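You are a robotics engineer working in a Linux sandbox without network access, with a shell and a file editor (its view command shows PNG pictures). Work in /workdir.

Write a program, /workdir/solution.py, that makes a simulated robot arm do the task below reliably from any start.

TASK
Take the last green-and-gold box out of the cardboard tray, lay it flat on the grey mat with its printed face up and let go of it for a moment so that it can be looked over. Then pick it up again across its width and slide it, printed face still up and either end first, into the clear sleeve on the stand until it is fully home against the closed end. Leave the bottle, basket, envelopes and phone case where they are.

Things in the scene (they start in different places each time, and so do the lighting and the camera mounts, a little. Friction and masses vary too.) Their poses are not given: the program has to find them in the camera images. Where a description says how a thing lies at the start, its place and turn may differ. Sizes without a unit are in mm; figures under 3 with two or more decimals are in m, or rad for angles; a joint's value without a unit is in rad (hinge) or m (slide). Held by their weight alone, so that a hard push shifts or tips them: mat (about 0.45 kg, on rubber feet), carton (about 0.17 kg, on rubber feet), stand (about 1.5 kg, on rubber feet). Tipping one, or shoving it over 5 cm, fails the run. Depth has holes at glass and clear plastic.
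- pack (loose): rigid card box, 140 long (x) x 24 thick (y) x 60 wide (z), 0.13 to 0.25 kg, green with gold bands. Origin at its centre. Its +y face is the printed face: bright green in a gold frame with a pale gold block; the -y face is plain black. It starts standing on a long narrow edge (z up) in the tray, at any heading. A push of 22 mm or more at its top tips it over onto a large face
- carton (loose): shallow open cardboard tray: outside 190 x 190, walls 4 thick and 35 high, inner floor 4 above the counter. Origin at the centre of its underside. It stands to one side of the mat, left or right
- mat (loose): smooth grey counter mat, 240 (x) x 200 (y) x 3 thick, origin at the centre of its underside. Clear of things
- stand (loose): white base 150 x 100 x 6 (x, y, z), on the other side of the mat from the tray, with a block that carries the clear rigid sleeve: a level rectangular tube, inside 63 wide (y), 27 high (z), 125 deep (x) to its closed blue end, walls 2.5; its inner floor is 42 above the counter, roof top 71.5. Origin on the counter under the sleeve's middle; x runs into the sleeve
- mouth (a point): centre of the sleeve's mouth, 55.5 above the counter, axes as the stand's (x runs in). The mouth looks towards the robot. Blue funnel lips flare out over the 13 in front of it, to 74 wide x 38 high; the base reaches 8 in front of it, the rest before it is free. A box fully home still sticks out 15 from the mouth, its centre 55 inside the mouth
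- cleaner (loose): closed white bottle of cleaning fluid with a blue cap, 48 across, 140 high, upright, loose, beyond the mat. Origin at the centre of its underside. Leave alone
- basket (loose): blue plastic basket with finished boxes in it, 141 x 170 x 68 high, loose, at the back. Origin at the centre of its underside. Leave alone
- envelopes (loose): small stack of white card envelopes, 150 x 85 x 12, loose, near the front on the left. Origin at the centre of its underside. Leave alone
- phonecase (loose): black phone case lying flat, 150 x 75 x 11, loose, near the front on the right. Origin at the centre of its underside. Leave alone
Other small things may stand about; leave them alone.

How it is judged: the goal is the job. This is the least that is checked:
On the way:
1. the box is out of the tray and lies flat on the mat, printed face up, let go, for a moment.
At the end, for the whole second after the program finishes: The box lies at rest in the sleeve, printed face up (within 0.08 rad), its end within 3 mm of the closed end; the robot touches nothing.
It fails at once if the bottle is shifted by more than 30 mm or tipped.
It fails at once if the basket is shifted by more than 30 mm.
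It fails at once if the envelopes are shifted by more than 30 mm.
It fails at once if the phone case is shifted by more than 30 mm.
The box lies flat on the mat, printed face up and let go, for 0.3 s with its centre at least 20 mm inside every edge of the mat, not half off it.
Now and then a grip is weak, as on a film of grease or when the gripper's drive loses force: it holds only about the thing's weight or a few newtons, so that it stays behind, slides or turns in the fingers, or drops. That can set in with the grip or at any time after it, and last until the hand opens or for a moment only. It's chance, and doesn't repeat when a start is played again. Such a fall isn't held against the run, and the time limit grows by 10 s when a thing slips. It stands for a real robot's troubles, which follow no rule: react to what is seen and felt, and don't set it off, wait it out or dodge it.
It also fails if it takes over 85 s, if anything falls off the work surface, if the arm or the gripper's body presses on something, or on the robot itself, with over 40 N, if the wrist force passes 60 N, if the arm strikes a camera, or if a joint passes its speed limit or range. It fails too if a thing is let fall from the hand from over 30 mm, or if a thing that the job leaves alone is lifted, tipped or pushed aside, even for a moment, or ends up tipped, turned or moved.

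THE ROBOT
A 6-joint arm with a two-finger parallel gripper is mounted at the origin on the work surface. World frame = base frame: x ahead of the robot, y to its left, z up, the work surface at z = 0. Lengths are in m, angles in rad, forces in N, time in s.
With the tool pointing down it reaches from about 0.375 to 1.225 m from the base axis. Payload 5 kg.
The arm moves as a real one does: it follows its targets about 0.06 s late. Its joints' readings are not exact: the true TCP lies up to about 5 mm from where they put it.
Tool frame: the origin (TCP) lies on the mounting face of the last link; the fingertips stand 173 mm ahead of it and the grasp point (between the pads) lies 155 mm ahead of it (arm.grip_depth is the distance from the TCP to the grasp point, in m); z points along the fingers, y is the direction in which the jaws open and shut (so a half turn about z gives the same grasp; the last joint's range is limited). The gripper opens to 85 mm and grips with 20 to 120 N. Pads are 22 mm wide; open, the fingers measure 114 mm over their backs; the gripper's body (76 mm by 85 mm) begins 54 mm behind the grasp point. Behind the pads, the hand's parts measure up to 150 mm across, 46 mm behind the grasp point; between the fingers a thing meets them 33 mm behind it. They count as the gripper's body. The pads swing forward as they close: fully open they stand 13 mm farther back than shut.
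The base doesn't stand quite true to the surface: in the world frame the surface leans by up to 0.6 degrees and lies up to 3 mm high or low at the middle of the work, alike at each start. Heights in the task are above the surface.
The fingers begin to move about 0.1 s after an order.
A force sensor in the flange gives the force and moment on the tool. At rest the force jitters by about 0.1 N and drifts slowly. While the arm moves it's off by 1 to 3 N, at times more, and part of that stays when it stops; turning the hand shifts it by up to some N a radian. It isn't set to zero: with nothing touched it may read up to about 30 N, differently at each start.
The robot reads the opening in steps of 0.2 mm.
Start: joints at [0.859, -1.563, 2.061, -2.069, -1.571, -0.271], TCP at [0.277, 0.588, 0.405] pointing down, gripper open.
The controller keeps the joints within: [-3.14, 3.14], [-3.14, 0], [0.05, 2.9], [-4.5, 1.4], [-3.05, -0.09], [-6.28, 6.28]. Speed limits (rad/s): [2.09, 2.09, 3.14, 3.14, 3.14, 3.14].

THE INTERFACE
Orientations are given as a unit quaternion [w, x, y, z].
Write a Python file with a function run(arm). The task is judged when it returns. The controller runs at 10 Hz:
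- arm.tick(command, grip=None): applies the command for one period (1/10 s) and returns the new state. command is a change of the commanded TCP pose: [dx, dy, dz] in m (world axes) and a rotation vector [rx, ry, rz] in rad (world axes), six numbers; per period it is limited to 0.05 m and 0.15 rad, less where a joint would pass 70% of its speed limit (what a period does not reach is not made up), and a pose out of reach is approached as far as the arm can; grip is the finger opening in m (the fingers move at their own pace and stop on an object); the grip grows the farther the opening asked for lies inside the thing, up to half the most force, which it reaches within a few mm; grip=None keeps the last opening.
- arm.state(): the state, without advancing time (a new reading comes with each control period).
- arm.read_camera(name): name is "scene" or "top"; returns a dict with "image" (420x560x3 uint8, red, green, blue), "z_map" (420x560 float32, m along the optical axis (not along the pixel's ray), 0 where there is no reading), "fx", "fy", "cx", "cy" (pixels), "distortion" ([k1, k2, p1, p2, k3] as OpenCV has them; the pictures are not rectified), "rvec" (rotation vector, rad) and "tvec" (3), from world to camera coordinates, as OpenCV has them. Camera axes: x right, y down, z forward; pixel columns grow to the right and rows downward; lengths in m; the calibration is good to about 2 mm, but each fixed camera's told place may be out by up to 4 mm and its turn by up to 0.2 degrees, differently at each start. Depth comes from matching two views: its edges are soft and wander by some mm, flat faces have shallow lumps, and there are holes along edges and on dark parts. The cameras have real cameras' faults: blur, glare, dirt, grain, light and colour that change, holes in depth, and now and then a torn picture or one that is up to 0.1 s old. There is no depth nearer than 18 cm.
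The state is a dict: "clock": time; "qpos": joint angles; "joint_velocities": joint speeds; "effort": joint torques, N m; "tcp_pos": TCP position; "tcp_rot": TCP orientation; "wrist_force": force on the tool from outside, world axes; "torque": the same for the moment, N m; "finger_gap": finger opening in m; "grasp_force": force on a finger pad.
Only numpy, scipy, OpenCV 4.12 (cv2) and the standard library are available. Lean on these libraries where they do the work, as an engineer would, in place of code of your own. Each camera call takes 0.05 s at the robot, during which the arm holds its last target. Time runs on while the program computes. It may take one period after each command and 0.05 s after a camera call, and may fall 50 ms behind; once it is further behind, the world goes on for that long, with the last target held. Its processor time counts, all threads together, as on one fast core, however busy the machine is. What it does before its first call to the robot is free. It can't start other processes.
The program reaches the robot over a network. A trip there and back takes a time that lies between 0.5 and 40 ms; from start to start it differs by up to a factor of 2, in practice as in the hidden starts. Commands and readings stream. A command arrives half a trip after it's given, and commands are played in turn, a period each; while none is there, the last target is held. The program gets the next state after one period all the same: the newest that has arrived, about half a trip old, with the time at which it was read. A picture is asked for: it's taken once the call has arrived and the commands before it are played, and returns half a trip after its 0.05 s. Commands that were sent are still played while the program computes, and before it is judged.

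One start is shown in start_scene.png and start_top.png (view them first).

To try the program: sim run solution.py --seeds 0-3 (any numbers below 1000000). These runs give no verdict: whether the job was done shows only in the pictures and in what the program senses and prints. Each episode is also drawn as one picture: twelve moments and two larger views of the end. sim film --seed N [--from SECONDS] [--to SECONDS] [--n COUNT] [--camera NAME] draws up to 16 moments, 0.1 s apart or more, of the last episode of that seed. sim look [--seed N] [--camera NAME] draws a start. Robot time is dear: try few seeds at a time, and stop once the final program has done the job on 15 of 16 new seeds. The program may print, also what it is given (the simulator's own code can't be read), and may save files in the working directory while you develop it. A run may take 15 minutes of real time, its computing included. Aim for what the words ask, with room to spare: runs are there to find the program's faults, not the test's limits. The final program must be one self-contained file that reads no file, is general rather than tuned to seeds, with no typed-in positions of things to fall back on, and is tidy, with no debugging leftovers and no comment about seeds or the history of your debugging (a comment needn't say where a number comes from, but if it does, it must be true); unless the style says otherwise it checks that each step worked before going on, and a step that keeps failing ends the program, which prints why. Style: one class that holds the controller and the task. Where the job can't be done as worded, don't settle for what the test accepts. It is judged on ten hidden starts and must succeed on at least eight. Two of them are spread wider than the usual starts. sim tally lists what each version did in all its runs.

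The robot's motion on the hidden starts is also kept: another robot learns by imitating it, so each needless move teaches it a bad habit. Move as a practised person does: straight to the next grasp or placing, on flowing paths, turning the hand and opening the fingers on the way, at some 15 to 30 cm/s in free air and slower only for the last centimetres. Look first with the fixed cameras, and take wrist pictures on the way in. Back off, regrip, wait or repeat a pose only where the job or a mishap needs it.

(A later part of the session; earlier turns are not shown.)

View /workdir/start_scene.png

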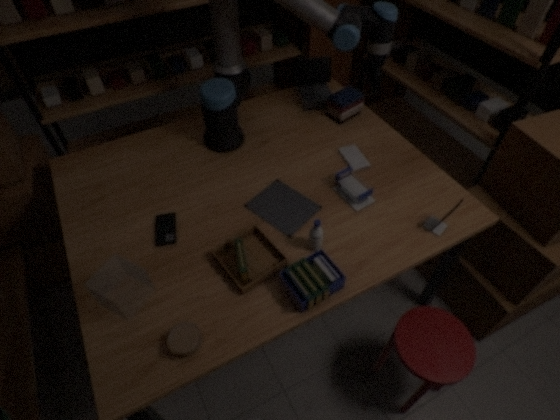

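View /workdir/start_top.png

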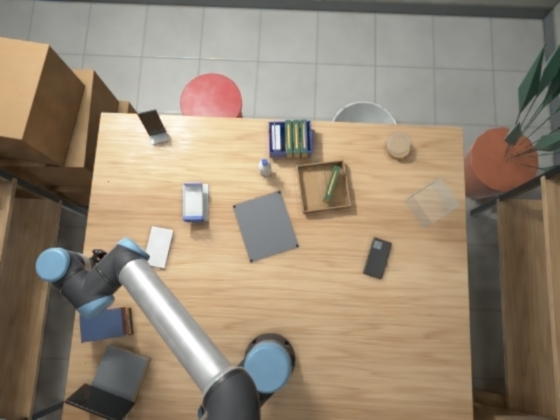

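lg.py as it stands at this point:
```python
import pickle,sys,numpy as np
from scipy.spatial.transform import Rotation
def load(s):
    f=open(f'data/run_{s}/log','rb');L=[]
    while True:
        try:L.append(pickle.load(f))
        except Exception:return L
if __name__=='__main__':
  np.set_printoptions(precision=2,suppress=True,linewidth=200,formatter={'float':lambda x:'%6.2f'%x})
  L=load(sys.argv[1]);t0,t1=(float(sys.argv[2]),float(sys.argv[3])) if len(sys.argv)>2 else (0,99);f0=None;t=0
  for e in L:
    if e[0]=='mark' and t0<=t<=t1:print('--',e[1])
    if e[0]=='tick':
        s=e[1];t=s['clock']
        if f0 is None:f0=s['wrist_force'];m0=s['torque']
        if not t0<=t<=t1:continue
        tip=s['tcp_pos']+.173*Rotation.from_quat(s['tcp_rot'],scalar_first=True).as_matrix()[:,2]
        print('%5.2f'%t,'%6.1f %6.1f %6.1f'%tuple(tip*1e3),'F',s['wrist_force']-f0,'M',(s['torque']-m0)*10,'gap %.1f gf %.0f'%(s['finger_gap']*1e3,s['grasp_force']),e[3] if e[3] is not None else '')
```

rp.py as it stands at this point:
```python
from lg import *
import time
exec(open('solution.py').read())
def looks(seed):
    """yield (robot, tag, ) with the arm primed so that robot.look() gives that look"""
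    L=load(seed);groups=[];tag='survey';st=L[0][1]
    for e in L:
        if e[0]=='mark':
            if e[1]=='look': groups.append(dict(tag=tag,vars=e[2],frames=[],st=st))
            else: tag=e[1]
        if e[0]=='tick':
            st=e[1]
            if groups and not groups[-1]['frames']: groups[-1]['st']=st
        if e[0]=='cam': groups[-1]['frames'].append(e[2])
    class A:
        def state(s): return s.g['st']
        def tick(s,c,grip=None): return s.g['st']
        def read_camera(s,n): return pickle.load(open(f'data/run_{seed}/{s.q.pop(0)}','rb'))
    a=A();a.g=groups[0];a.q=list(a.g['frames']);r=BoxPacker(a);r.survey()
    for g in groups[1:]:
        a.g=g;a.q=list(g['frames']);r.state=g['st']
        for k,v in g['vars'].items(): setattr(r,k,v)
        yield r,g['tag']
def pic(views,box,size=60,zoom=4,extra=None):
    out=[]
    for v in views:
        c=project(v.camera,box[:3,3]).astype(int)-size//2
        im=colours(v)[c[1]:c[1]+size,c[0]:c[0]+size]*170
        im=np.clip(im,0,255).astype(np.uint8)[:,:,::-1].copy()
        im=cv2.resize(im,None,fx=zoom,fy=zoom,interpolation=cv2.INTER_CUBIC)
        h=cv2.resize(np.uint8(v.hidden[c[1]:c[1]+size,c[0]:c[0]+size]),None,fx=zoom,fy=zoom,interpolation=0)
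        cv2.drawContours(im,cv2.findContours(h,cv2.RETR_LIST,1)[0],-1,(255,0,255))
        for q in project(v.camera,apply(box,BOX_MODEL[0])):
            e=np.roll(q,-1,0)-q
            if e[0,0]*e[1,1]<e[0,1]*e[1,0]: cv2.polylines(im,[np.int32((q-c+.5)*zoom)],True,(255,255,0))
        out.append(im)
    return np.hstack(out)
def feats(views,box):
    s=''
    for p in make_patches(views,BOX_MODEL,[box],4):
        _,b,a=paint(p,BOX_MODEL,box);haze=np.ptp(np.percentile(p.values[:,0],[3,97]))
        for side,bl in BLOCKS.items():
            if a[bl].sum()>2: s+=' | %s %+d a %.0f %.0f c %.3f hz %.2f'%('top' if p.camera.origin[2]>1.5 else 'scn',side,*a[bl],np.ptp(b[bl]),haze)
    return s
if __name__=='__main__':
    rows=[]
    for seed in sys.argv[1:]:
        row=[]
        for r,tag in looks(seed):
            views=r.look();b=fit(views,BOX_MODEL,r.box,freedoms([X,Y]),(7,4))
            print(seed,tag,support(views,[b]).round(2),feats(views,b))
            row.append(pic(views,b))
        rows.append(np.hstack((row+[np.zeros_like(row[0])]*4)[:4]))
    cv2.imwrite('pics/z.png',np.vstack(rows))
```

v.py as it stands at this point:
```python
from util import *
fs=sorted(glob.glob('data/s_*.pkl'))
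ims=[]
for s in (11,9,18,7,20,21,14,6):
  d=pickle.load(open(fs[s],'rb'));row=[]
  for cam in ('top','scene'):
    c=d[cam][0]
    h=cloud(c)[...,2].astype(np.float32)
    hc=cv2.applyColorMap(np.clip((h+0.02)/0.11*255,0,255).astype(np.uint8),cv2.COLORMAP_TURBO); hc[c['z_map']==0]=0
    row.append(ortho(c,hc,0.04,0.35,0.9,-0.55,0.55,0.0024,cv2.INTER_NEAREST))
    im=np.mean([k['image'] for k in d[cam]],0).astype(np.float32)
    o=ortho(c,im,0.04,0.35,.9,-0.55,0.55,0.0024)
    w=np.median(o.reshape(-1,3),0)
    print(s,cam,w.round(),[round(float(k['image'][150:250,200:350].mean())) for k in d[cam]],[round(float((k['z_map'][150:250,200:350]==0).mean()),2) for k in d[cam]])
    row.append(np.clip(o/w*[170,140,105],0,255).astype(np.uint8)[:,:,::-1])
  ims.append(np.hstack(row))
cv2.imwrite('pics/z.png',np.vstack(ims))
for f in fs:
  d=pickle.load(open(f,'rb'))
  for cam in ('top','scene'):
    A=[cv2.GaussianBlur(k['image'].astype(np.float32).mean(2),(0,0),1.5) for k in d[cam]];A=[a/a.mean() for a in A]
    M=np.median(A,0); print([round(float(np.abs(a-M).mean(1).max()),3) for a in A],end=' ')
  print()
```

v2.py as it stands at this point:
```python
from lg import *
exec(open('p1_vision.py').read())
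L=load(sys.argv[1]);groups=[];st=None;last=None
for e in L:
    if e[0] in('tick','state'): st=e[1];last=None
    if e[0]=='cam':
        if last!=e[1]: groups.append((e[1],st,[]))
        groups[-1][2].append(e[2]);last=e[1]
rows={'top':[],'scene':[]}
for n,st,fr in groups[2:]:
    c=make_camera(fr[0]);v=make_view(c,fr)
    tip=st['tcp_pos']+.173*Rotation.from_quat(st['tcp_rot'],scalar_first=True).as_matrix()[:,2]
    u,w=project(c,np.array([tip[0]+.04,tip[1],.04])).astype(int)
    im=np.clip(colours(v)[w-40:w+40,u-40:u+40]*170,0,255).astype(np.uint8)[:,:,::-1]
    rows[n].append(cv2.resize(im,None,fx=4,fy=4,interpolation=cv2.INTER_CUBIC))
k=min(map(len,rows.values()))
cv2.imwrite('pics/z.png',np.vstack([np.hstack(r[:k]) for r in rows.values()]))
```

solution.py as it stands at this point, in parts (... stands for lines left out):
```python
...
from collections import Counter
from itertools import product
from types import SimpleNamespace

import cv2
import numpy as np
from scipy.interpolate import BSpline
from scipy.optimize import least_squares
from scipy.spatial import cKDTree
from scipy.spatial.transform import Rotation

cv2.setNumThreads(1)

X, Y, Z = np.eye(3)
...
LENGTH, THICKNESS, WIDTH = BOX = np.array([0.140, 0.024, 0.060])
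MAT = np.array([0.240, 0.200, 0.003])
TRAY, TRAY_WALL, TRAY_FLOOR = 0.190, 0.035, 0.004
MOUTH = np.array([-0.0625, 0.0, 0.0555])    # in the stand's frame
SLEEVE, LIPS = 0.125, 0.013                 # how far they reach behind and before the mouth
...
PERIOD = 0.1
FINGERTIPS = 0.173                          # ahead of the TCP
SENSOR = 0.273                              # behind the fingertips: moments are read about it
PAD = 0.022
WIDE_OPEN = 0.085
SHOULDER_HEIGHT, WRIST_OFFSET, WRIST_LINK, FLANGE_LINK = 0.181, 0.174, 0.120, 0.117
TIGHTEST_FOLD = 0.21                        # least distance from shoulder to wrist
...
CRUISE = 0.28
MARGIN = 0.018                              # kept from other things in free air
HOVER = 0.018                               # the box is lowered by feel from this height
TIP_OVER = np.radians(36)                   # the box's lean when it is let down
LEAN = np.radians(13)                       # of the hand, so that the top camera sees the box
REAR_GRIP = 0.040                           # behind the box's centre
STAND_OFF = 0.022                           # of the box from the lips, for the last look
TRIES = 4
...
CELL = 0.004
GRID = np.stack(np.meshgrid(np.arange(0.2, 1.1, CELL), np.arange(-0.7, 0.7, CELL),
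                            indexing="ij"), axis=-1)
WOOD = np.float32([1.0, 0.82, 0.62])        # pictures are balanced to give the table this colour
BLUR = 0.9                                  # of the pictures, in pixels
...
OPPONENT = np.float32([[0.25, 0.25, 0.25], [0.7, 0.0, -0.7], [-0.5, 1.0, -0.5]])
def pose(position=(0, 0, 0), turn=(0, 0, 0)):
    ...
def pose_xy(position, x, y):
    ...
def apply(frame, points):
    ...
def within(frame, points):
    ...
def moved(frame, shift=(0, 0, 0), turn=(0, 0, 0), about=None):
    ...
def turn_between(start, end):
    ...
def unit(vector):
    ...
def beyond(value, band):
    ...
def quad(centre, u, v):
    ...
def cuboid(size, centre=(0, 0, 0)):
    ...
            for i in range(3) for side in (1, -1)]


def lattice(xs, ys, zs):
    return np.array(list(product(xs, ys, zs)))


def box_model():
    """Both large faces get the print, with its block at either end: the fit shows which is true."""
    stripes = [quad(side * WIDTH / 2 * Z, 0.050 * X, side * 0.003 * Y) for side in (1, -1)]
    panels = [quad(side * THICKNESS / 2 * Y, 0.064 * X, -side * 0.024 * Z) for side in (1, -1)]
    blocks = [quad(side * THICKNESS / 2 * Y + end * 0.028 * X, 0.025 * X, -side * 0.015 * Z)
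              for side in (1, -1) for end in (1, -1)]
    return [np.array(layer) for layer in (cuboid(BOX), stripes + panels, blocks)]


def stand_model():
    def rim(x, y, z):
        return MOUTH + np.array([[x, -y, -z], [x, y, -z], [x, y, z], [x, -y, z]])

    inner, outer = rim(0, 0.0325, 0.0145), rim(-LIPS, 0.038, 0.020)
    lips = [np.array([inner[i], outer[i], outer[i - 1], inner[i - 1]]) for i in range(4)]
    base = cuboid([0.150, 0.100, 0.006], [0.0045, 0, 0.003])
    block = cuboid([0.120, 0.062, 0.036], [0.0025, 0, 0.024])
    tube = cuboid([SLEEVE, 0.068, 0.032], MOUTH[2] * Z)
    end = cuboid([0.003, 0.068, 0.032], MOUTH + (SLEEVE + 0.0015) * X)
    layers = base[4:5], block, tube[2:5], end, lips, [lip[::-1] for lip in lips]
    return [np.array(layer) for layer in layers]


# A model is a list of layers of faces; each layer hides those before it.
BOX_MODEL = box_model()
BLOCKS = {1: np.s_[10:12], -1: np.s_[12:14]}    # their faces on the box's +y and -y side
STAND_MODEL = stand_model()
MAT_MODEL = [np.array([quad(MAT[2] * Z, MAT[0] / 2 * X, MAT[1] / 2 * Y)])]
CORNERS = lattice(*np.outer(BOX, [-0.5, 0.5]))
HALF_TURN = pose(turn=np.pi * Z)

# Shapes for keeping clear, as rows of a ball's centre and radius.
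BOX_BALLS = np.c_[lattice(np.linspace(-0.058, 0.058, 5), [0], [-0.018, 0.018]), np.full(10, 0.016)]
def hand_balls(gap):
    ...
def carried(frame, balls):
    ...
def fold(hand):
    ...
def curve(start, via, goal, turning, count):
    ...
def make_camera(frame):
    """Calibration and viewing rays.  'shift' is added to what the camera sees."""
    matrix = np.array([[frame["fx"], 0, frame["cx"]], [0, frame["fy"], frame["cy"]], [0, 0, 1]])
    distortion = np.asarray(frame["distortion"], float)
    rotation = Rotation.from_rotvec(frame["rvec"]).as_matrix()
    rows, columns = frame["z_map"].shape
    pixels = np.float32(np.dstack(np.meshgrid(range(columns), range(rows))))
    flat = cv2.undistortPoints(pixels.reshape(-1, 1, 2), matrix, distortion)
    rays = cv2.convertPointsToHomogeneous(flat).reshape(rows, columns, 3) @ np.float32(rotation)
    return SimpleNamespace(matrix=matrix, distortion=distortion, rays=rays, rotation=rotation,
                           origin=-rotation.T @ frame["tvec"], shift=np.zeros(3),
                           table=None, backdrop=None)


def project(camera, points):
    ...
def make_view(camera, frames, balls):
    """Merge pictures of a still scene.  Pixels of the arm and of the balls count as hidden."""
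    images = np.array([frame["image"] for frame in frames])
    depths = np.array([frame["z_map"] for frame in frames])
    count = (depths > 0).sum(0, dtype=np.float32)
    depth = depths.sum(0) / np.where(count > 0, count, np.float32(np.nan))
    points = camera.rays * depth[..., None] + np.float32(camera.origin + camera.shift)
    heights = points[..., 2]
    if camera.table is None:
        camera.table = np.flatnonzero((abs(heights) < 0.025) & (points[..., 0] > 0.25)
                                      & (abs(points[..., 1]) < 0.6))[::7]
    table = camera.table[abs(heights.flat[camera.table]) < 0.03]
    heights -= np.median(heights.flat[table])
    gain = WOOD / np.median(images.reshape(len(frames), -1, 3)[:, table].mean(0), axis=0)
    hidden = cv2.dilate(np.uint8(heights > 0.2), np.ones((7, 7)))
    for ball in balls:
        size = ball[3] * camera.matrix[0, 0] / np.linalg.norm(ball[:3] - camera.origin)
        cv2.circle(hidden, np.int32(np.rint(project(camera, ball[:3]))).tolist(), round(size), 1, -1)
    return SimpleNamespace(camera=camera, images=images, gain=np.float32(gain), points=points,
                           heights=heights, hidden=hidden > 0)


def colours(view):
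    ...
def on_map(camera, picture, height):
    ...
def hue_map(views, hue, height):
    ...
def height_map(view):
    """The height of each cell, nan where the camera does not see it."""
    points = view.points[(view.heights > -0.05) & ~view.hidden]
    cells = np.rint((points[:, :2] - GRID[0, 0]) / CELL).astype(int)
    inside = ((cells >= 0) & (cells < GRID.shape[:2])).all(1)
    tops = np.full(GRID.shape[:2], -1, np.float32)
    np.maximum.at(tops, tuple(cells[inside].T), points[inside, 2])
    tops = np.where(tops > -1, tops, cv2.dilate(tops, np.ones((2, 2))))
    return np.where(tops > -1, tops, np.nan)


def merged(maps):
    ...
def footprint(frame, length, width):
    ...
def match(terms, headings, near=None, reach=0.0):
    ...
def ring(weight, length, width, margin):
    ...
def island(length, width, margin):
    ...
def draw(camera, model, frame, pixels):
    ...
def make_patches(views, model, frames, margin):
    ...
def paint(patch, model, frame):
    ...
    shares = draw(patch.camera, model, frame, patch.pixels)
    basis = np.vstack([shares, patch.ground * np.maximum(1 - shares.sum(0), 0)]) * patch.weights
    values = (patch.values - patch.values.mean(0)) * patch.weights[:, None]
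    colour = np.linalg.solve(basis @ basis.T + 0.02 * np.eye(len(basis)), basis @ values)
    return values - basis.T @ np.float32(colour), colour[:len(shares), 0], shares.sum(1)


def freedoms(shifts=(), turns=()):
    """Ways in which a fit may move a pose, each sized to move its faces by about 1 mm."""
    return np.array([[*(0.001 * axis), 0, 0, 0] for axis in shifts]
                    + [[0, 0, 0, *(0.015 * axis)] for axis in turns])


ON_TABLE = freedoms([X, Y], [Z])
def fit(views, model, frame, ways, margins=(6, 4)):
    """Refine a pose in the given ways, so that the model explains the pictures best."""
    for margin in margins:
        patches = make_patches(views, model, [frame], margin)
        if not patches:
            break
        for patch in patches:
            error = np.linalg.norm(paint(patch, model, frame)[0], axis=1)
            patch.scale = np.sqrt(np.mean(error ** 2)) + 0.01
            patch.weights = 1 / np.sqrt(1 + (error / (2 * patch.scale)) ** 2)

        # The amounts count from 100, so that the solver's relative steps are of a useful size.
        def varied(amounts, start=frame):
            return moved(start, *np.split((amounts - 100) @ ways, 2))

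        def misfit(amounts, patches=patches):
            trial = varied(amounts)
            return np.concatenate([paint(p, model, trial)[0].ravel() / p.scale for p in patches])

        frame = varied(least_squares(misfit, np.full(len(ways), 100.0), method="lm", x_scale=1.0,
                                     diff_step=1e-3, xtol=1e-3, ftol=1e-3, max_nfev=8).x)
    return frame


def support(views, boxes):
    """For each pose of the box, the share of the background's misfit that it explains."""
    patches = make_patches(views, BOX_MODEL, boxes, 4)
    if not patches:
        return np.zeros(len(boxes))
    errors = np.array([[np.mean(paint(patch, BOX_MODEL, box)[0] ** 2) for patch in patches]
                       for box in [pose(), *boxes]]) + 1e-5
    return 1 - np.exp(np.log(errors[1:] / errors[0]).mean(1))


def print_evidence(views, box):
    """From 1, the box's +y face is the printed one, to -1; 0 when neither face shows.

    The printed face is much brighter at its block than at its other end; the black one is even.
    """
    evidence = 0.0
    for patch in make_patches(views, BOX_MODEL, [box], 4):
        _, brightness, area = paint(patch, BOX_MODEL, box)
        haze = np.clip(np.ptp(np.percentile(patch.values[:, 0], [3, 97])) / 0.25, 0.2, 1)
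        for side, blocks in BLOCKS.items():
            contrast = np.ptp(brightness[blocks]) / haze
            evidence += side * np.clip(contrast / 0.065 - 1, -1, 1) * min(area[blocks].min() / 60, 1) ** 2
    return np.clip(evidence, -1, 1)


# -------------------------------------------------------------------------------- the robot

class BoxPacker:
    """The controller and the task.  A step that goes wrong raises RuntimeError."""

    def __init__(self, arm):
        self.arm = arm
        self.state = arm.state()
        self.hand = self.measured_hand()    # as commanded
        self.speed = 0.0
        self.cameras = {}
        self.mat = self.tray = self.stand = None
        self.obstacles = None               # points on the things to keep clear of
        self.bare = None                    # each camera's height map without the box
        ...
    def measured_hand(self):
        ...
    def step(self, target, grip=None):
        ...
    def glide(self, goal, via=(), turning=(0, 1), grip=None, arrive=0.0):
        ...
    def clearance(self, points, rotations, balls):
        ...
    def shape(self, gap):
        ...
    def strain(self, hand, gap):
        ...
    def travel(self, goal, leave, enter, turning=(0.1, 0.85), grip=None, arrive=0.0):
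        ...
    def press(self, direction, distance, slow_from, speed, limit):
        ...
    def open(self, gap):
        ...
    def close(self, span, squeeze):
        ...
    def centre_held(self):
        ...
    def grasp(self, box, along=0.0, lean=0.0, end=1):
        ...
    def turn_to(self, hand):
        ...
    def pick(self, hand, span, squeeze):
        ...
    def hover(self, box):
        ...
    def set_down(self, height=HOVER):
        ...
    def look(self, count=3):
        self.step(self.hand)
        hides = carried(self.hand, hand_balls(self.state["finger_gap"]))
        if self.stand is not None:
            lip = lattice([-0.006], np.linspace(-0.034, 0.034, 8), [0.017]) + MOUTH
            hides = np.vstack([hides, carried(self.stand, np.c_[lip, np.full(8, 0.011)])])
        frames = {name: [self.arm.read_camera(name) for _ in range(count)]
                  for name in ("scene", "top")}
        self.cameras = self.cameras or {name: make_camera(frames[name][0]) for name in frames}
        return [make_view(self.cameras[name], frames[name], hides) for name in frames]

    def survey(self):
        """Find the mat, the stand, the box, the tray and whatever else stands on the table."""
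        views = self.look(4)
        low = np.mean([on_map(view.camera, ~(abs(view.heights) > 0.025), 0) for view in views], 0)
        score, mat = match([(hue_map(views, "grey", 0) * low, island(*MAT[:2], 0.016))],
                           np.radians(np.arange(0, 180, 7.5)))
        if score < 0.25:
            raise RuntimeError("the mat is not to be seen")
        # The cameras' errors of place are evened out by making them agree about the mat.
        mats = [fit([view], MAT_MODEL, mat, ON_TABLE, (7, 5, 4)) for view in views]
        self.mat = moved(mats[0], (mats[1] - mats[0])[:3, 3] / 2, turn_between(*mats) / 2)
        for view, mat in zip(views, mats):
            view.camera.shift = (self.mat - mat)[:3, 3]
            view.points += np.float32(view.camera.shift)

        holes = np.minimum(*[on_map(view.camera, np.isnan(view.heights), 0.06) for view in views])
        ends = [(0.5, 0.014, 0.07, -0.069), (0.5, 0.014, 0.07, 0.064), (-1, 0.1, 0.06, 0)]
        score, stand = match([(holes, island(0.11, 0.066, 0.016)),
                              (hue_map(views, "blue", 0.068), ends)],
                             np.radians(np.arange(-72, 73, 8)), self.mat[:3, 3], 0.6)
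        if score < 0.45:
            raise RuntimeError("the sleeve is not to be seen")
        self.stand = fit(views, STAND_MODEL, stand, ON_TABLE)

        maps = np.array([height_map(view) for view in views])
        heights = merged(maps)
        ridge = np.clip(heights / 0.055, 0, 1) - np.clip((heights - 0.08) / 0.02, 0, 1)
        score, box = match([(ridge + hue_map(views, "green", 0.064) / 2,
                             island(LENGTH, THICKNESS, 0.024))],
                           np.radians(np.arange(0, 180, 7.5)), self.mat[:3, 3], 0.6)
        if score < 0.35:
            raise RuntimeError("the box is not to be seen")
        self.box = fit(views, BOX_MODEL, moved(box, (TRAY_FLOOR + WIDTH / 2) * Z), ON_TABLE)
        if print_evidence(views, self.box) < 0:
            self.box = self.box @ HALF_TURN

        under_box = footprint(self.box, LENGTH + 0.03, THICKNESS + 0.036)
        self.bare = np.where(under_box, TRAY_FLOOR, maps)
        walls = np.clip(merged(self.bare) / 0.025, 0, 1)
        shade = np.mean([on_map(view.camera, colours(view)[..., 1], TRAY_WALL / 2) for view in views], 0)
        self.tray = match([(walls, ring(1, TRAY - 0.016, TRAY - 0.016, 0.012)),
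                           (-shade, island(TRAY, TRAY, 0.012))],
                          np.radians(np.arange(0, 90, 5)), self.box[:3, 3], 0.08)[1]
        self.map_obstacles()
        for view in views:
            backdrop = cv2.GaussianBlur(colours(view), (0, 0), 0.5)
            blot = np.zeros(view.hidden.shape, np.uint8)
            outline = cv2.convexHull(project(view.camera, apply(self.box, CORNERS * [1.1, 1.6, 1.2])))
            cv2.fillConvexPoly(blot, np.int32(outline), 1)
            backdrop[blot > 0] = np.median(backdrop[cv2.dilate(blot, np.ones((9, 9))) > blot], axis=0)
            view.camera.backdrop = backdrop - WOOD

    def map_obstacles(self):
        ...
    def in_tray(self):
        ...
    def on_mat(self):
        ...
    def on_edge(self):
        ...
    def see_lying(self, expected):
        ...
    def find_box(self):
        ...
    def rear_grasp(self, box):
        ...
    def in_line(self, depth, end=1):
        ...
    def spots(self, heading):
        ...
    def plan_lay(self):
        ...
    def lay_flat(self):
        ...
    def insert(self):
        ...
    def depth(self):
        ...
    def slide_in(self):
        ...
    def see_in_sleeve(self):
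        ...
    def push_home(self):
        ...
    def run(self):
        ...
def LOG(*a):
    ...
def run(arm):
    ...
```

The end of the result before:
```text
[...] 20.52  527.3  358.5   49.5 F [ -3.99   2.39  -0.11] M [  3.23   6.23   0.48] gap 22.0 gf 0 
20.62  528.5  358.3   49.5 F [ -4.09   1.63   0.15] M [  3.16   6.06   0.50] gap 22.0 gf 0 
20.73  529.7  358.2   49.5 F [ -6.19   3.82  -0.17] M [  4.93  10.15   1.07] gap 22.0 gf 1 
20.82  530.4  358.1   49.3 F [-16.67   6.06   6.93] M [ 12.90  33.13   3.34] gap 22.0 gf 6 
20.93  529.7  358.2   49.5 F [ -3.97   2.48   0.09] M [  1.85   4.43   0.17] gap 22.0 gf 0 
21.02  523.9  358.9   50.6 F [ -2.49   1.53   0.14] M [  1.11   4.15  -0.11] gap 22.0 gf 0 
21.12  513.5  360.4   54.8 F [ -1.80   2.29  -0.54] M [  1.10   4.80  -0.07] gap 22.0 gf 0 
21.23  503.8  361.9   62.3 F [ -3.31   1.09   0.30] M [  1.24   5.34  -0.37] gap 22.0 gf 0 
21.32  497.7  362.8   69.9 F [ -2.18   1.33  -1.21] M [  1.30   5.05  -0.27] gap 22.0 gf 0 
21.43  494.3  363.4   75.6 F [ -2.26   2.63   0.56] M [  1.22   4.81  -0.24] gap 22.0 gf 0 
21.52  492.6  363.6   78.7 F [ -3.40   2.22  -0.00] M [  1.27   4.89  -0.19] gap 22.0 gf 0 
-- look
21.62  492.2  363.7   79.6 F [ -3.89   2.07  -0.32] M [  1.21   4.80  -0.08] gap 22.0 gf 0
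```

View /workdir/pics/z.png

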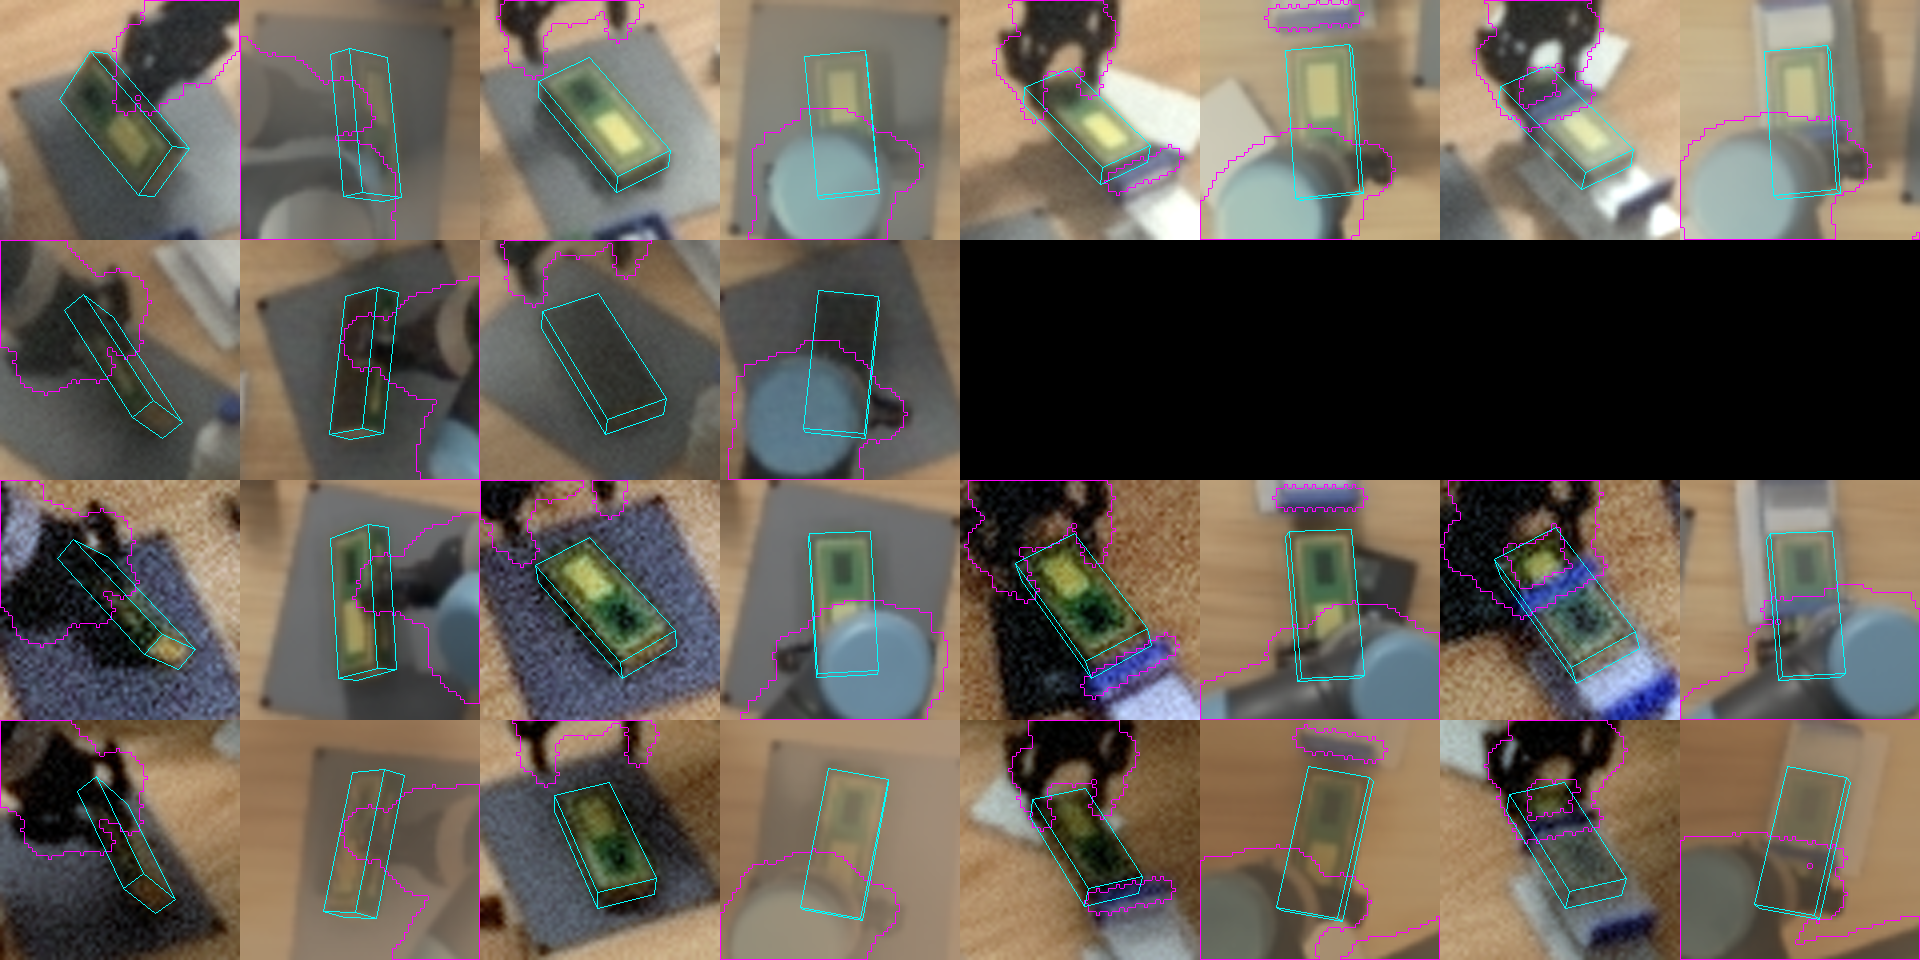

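```bash
cd /workdir; python3 - <<'E'
s=open('solution.py').read()
def rep(a,b):
    global s
    assert s.count(a)==1,a
    s=s.replace(a,b)
def between(a,b,new):
    global s
    i=s.index(a);j=s.index(b,i);s=s[:i]+new+s[j:]
between('def box_model','def stand_model','''def box_model():
    """Both large faces get the print, either way round: the pictures show which is true."""
    stripes = [quad(side * WIDTH / 2 * Z, 0.050 * X, side * 0.003 * Y) for side in (1, -1)]
    panels = [quad(side * THICKNESS / 2 * Y, 0.064 * X, -side * 0.024 * Z) for side in (1, -1)]
    gold, dark = ([quad(side * THICKNESS / 2 * Y + end * centre * X, length * X, -side * width * Z)
                   for side in (1, -1) for end in (1, -1)]
                  for centre, length, width in ((0.028, 0.025, 0.015), (0.034, 0.016, 0.009)))
    return [np.array(layer) for layer in (cuboid(BOX), stripes + panels, gold, dark)]


''')
rep('''BLOCKS = {1: np.s_[10:12], -1: np.s_[12:14]}    # their faces on the box's +y and -y side
''','''# Its faces on the +y and the -y side: frame, panel, gold block at each end, dark block at each end.
PRINT = {1: [2, 8, 10, 11, 14, 15], -1: [3, 9, 12, 13, 16, 17]}
''')
between('def paint','def freedoms','''def explain(patch, shares, values):
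    """What is left of the values when faces and background get the colours that suit best."""
    basis = np.vstack([shares, patch.ground * np.maximum(1 - shares.sum(0), 0)]) * patch.weights
    values = (values - values.mean(0)) * patch.weights[:, None]
    colour = np.linalg.solve(basis @ basis.T + 0.02 * np.eye(len(basis)), basis @ values)
    return values - basis.T @ np.float32(colour)


def misfit(patch, model, frame):
    return explain(patch, draw(patch.camera, model, frame, patch.pixels), patch.values)


''')
rep("np.linalg.norm(paint(patch, model, frame)[0], axis=1)","np.linalg.norm(misfit(patch, model, frame), axis=1)")
rep("def misfit(amounts, patches=patches)","def residuals(amounts, patches=patches)")
rep("paint(p, model, trial)[0].ravel()","misfit(p, model, trial).ravel()")
rep('''least_squares(misfit, np.full(len(ways), 100.0), method="lm", x_scale=1.0,
                                     diff_step=1e-3, xtol=1e-3, ftol=1e-3, max_nfev=8).x)''','''least_squares(residuals, np.full(len(ways), 100.0), method="lm",
                                     x_scale=1.0, diff_step=1e-3, xtol=1e-3, ftol=1e-3,
                                     max_nfev=8).x)''')
rep("paint(patch, BOX_MODEL, box)[0] ** 2","misfit(patch, BOX_MODEL, box) ** 2")
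between('def print_evidence','# -------------------------------------------------------------------------------- the robot','''def print_evidence(views, box):
    """From 1, the box's +y face is the printed one, to -1; 0 when neither face shows.

    Each face that shows is tested for the pattern of a gold and a dark block on green.
    """
    evidence = 0.0
    for patch in make_patches(views, BOX_MODEL, [box], 4):
        shares = draw(patch.camera, BOX_MODEL, box, patch.pixels)
        clearness = np.clip(np.ptp(np.percentile(patch.values[:, 0], [3, 97])) / 0.3, 0.25, 1)
        for side, faces in PRINT.items():
            frame, _, *gold, dark, other_dark = shares[faces]
            patterns = [gold[0] + dark - 0.6 * other_dark, gold[1] + other_dark - 0.6 * dark]
            plain = np.vstack([np.delete(shares, faces, 0), frame, shares[faces[1:]].sum(0)])
            left = explain(patch, plain, np.c_[patch.values[:, :2].mean(1), np.transpose(patterns)])
            size = (left[:, 1:] ** 2).sum(0) + 0.5
            contrast = left[:, 0] @ left[:, 1:] / size / clearness
            best = np.argmax(contrast * np.sqrt(size))
            DBG.append((patch.camera.origin[2]>1.5,side,contrast[best],size[best],size.min(),clearness))
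            evidence += side * np.clip(contrast[best] / 0.06 - 1, -1, 1) * min(size[best] / 8, 1)
    return np.clip(evidence, -1, 1)

DBG=[]

''')
rep('hidden = cv2.dilate(np.uint8(heights > 0.2), np.ones((7, 7)))','hidden = np.uint8(heights > 0.2)')
rep('points = view.points[(view.heights > -0.05) & ~view.hidden]','points = view.points[(view.heights > -0.05) & ~binary_dilation(view.hidden, iterations=4)]')
rep('from scipy.optimize','from scipy.ndimage import binary_dilation\nfrom scipy.optimize')
rep('''shift=np.zeros(3),
                           table=None''','''shift=np.zeros(3),
                           shifts=None, table=None''')
rep('''        self.cameras = self.cameras or {name: make_camera(frames[name][0]) for name in frames}
''','''        self.cameras = self.cameras or {name: make_camera(frames[name][0]) for name in frames}
        if self.box is not None:
            # The cameras agree at the mat and at the mouth; the box's place sets the blend.
            to_mat, to_mouth = (np.sum((apply(self.box, [[0.05, 0, 0], [-0.05, 0, 0]]) - point) ** 2, 1).min()
                                for point in (self.mat[:3, 3], apply(self.stand, MOUTH)))
            for camera in self.cameras.values():
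                camera.shift = np.average(camera.shifts, 0, [to_mouth ** 2, to_mat ** 2])
''')
rep('''        self.stand = fit(views, STAND_MODEL, stand, ON_TABLE)
''','''        self.stand = fit(views, STAND_MODEL, stand, ON_TABLE)
        for view in views:
            alone = fit([view], STAND_MODEL, self.stand, freedoms([X, Y]), (4,))
            view.camera.shifts = [view.camera.shift, view.camera.shift + (self.stand - alone)[:3, 3]]
''')
open('solution.py','w').write(s)
E
python3 - <<'E'
s=open('/workdir/rp.py').read()
i=s.index('def feats');j=s.index("if __name__")
s=s[:i]+'''def feats(views,box):
    DBG.clear();e=print_evidence(views,box)
    return 'ev %.2f'%e+''.join(' | %s %+d c %.3f sz %.1f %.1f cl %.2f'%('top' if d[0] else 'scn',*d[1:]) for d in DBG if d[3]>.6)
'''+s[j:]
open('/workdir/rp.py','w').write(s)
E
cat > t4.py <<'E'
from rp import *
import glob
class Fake:
    def __init__(s,d): s.d=d;s.st=dict(d['state']);s.i=0
    def state(s): return s.st
    def tick(s,c,grip=None): return s.st
    def read_camera(s,n): s.i+=1;return s.d[n][s.i%4]
lab=dict(zip(range(24),'+ - - + - - ? + - - + + - + + + - ? + - + + - -'.split()))
for f in sorted(glob.glob('data/s_*.pkl')):
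    DBG.clear();r=BoxPacker(Fake(pickle.load(open(f,'rb'))));r.survey()
    e=sum(d[1]*np.clip(d[2]/.06-1,-1,1)*min(d[3]/8,1) for d in DBG)
    print(f[7:10],lab[int(f[7:10])],'%.2f'%e,''.join(' | %s %+d c %.3f sz %.1f %.1f cl %.2f'%('top' if d[0] else 'scn',*d[1:]) for d in DBG if d[3]>.6))
for seed in (0,7,11):
    for r,tag in looks(seed):
        if tag=='close':
            v=r.look();R=r.stand[:3,:3]
            for vs in (v[:1],v[1:],v):
                b=fit(vs,BOX_MODEL,r.box,freedoms([X,Y]),(7,4));print(seed,((b-r.box)[:3,3]@R*1e3).round(1),end=' ')
            b=fit(v,BOX_MODEL,r.box,freedoms([X,Y,Z]),(7,4));print(((b-r.box)[:3,3]@R*1e3).round(1))
E
python3 t4.py; python3 rp.py 0 6 7 11
```

```text
000 + 0.72  | scn -1 c 0.016 sz 23.0 23.0 cl 1.00 | top +1 c 0.057 sz 1.6 1.6 cl 0.79
001 - -1.03  | scn -1 c 0.084 sz 7.8 7.7 cl 1.00 | top +1 c 0.022 sz 9.8 9.7 cl 0.88
002 - -1.05  | scn -1 c 0.173 sz 9.6 9.6 cl 1.00 | top +1 c 0.032 sz 0.8 0.8 cl 0.77
003 + 0.82  | scn -1 c 0.021 sz 48.1 47.9 cl 1.00 | top +1 c 0.090 sz 2.7 2.7 cl 0.96
004 - -0.37  | scn -1 c 0.078 sz 12.4 12.4 cl 1.00
005 - -1.06  | scn -1 c 0.128 sz 42.4 42.1 cl 1.00
006 ? 0.00 
007 + 0.55  | scn -1 c 0.014 sz 39.0 39.0 cl 1.00 | top +1 c 0.045 sz 7.0 6.9 cl 1.00
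008 - -1.59  | scn -1 c 0.111 sz 48.9 48.9 cl 1.00 | top +1 c 0.016 sz 9.9 9.9 cl 1.00
009 - -1.07  | scn -1 c 0.131 sz 39.9 39.7 cl 1.00
010 + 1.68  | scn -1 c 0.009 sz 14.3 14.3 cl 1.00 | top +1 c 0.221 sz 6.6 6.5 cl 0.70
011 + 1.57  | scn -1 c 0.004 sz 40.6 40.6 cl 1.00 | top +1 c 0.105 sz 6.7 6.6 cl 0.25
012 - -1.06  | scn -1 c 0.190 sz 41.9 41.7 cl 0.94
013 + 0.88  | scn -1 c 0.002 sz 22.8 22.8 cl 1.00 | top +1 c 0.055 sz 8.5 8.4 cl 1.00
014 + 0.54  | scn -1 c 0.007 sz 36.9 36.8 cl 1.00 | top +1 c 0.029 sz 5.3 5.3 cl 0.89
015 + 0.94  | scn -1 c 0.005 sz 36.5 36.3 cl 1.00 | top -1 c 0.030 sz 2.5 2.5 cl 1.00
016 - -1.22  | scn -1 c 0.120 sz 37.8 37.8 cl 1.00 | top +1 c 0.025 sz 3.1 3.1 cl 0.81
017 ? -0.00  | scn -1 c 0.043 sz 5.1 5.1 cl 1.00 | top +1 c 0.045 sz 5.8 5.8 cl 0.81
018 + 0.84  | scn -1 c 0.015 sz 17.9 17.9 cl 1.00 | top +1 c 0.065 sz 11.8 11.7 cl 0.65
019 - -0.87  | scn +1 c 0.013 sz 1.5 1.5 cl 0.99 | top +1 c 0.009 sz 12.4 12.4 cl 0.82
020 + 1.87  | scn -1 c 0.008 sz 11.8 11.8 cl 1.00 | top +1 c 0.212 sz 10.4 10.4 cl 0.89
021 + 0.58  | scn -1 c 0.034 sz 7.2 7.1 cl 1.00 | top +1 c 0.114 sz 1.7 1.7 cl 1.00
022 - -1.90  | scn -1 c 0.170 sz 21.4 21.4 cl 1.00 | top +1 c 0.006 sz 14.1 14.1 cl 1.00
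023 - -1.44  | scn -1 c 0.188 sz 24.9 24.7 cl 1.00 | top +1 c 0.013 sz 4.5 4.5 cl 1.00
0 [-2.3  2.5  0. ] 0 [-0.2 -0.9  0. ] 0 [-0.7  0.2  0. ] [-0.3 -1.   4. ]
7 [-1.2  3.3  0. ] 7 [-2.4 -0.5  0. ] 7 [-2.1  0.8  0. ] [-2.   0.9  2.2]
11 [ 4.1 -4.6  0. ] 11 [ 3.3 -3.9  0. ] 11 [ 3.5 -4.2  0. ] [ 3.3 -3.7 -1.3]
0 hover [0.37] ev 1.00 | scn +1 c 0.163 sz 55.5 54.9 cl 1.00 | top +1 c 0.172 sz 35.3 35.3 cl 0.51
0 press [0.67] ev 1.00 | scn +1 c 0.305 sz 54.0 53.5 cl 1.00 | top +1 c 0.109 sz 19.0 5.8 cl 0.92
0 close [0.55] ev 1.00 | scn +1 c 0.328 sz 39.3 39.3 cl 1.00 | top +1 c 0.156 sz 29.8 13.6 cl 1.00
0 push_home [0.65] ev 1.00 | scn +1 c 0.308 sz 34.2 27.0 cl 1.00 | top +1 c 0.124 sz 21.3 6.6 cl 1.00
0 press [-0.36] ev -0.15 | scn +1 c 0.043 sz 31.7 31.7 cl 1.00 | top +1 c 0.060 sz 17.4 17.4 cl 0.94
6 hover [0.48] ev -0.75 | scn +1 c 0.029 sz 1.0 1.0 cl 0.69 | top +1 c 0.012 sz 9.8 9.8 cl 0.62
6 press [0.39] ev -1.00 | scn +1 c 0.017 sz 58.2 58.2 cl 0.78 | top +1 c 0.006 sz 18.7 5.7 cl 0.56
7 hover [0.42] ev 1.00 | scn +1 c 0.007 sz 1.1 1.1 cl 1.00 | top +1 c 0.197 sz 40.1 39.4 cl 1.00
7 press [0.64] ev 1.00 | scn +1 c 0.277 sz 61.8 61.8 cl 1.00 | top +1 c 0.276 sz 7.3 7.3 cl 0.83
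7 close [0.55] ev 1.00 | scn +1 c 0.253 sz 64.9 64.9 cl 1.00 | top +1 c 0.212 sz 14.2 14.2 cl 1.00
7 push_home [0.28] ev 1.00 | scn +1 c 0.170 sz 56.2 56.2 cl 1.00 | top +1 c 0.115 sz 5.9 5.9 cl 1.00
7 press [0.27] ev 1.00 | scn +1 c 0.094 sz 66.5 52.1 cl 1.00 | top +1 c 0.191 sz 31.1 18.3 cl 1.00
11 hover [0.41] ev 0.95 | scn +1 c 0.013 sz 1.8 1.8 cl 1.00 | top +1 c 0.122 sz 22.3 18.9 cl 0.71
11 press [0.32] ev 1.00 | scn +1 c 0.124 sz 46.7 46.7 cl 1.00 | top +1 c 0.135 sz 25.8 25.8 cl 0.49
11 close [0.62] ev 1.00 | scn +1 c 0.157 sz 40.3 40.3 cl 1.00 | top +1 c 0.125 sz 39.8 39.8 cl 0.85
11 push_home [0.37] ev -0.15 | scn +1 c 0.047 sz 28.2 28.2 cl 1.00 | top +1 c 0.056 sz 7.4 7.4 cl 0.66
11 press [-0.27] ev 0.63 | scn +1 c 0.111 sz 32.3 32.3 cl 1.00 | top +1 c 0.039 sz 36.9 36.9 cl 0.68
```

```bash
cd /workdir; sed -i 's#contrast\[best\] / 0.06#contrast[best] / 0.05#' solution.py; cat > t5.py <<'E'
from rp import *
rows=[]
for seed in sys.argv[1:]:
    row=[];k=0
    for r,tag in looks(seed):
        k+=1
        if k<3: continue
        v=r.look();b0=r.box if k<5 else r.in_line(SLEEVE)
        print(seed,k,'dead',(within(r.stand,b0[:3,3])*1e3).round(1),end=' ')
        for vs in (v[:1],v[1:]):
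            b=fit(vs,BOX_MODEL,b0,ON_TABLE,(7,4));print((within(r.stand,b[:3,3])[:2]*1e3).round(1),'%.1f'%np.degrees(np.arctan(b[:3,0]@r.stand[:3,1]/(b[:3,0]@r.stand[:3,0]))),end=' | ')
        print()
        if k==3:
          for w in v:
            c=project(w.camera,apply(r.stand,MOUTH)).astype(int)-[32,32];z=10
            im=cv2.resize(np.clip((w.camera.backdrop+WOOD)[c[1]:c[1]+64,c[0]:c[0]+64]*170,0,255).astype(np.uint8)[:,:,::-1],None,fx=z,fy=z,interpolation=cv2.INTER_CUBIC)
            w.camera.shift=w.camera.shifts[1]
            for l in (0,3,4):
                for q in project(w.camera,apply(r.stand,STAND_MODEL[l])): cv2.polylines(im,[np.int32((q-c+.5)*z)],True,(0,255,255))
            row.append(im)
    rows.append(np.vstack(row))
cv2.imwrite('pics/z.png',np.hstack(rows))
E
python3 t5.py 0 7 11; python3 lg.py 0 15.5 18.2
```

View /workdir/pics/z.png

```text
0 3 dead [-167.5    0.    55.5] [-169.9    2.6] -0.2 | [-167.7   -0.3] -1.4 | 
0 4 dead [-57.5   3.5  55.2] [-56.8   4.3] 0.2 | [-55.5   1.8] -2.0 | 
0 5 dead [-7.5 -0.  55.5] [-8.7  2.2] -0.4 | [-12.   -0.2] 0.3 | 
7 3 dead [-167.5   -0.    55.5] [-168.7    3.3] -0.2 | [-170.    -1.3] 1.5 | 
7 4 dead [-58.9   0.   55.5] [-64.7   0.3] 0.5 | [-61.   -4.1] 2.5 | 
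7 5 dead [-7.5  0.  55.5] [-9.4 -0.4] -0.0 | [-3.4 -3.1] -0.4 | 
11 3 dead [-167.5    0.    55.5] [-163.9   -4.8] 1.8 | [-164.1   -4.4] 1.8 | 
11 4 dead [-53.5   3.8  55.5] [-61.3   2.5] 0.3 | [-55.2   3. ] 0.4 | 
11 5 dead [-7.5 -0.  55.5] [-10.1   4. ] 2.2 | [-9.   1.9] 2.1 | 
15.67  381.9  257.9   48.0 F [ -9.70 -11.38  -4.31] M [ -1.29  12.56   0.71] gap 58.6 gf 65 
15.77  385.9  258.2   48.0 F [-10.25 -11.34  -3.89] M [ -1.31  12.68   0.51] gap 58.6 gf 65 
15.87  391.8  258.7   48.1 F [ -9.86 -10.16  -3.95] M [ -1.03  12.08   0.73] gap 58.6 gf 65 
15.97  397.0  259.2   48.1 F [ -9.57 -10.54  -4.05] M [ -0.94  11.83   0.73] gap 58.6 gf 65 
16.07  400.7  259.5   48.1 F [ -9.55 -11.57  -3.83] M [ -1.16  11.95   0.73] gap 58.6 gf 65 
16.17  403.5  259.7   48.1 F [-10.13 -11.41  -3.88] M [ -1.18  12.15   0.61] gap 58.6 gf 65 
16.27  405.9  259.9   48.1 F [-10.13 -11.87  -3.10] M [ -1.25  12.16   0.59] gap 58.6 gf 65 
16.37  408.4  260.2   48.0 F [-13.02  -9.76  -3.22] M [  4.93  18.34   4.37] gap 58.6 gf 65 
16.47  410.5  260.8   47.9 F [-13.81  -7.88  -3.53] M [  8.71  21.72   6.71] gap 58.6 gf 65 
16.57  412.9  262.0   47.9 F [-15.65  -8.95  -2.89] M [  3.27  28.32   2.42] gap 58.6 gf 65 
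16.67  415.3  263.1   48.0 F [-10.23 -10.73  -3.51] M [ -1.14  11.96   0.61] gap 58.6 gf 65 
16.77  417.2  263.9   48.0 F [-10.71 -11.28  -4.19] M [ -1.15  12.16   0.69] gap 58.6 gf 65 
16.87  419.7  264.2   48.1 F [ -9.55 -11.40  -3.44] M [ -1.11  11.93   0.72] gap 58.6 gf 65 
16.97  422.3  264.4   48.0 F [-10.82 -12.12  -3.91] M [ -1.32  12.10   0.75] gap 58.6 gf 65 
17.07  425.7  264.7   48.0 F [-10.13 -11.63  -3.33] M [ -1.23  12.30   0.59] gap 58.6 gf 65 
17.17  430.0  265.1   48.0 F [-10.53 -11.04  -3.35] M [ -1.17  12.46   0.55] gap 58.6 gf 65 
17.27  435.7  265.5   48.0 F [-10.15 -11.70  -3.72] M [ -1.35  12.16   0.53] gap 58.6 gf 65 
17.37  442.7  266.1   48.0 F [-10.06 -11.76  -4.27] M [ -1.40  11.95   0.67] gap 58.6 gf 65 
17.47  450.2  266.8   48.1 F [ -9.92 -12.14  -4.43] M [ -1.46  12.18   0.56] gap 58.6 gf 65 
17.57  457.7  267.4   48.1 F [-10.80  -8.31  -5.96] M [  1.33  12.90   2.05] gap 58.6 gf 65 
17.67  465.1  268.2   48.0 F [-11.67 -10.06  -3.51] M [  1.03  13.13   2.03] gap 58.6 gf 65 
17.77  472.6  269.0   47.8 F [-11.08 -10.70  -4.44] M [ -0.19  12.47   1.09] gap 58.6 gf 65 
17.87  479.8  269.7   47.8 F [ -9.87 -10.50  -3.99] M [ -0.33  12.38   1.05] gap 58.6 gf 65 
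17.97  485.9  270.3   47.8 F [-10.12  -9.76  -2.69] M [  1.31  12.49   2.20] gap 58.6 gf 65 
18.07  489.4  270.7   47.8 F [ -9.86  -9.55  -3.01] M [  0.47  12.01   1.74] gap 58.6 gf 65 
-- push_home
-- look
18.17  490.4  270.9   47.8 F [ -9.56 -10.61  -3.81] M [ -0.94  11.69   0.76] gap 58.6 gf 65
```

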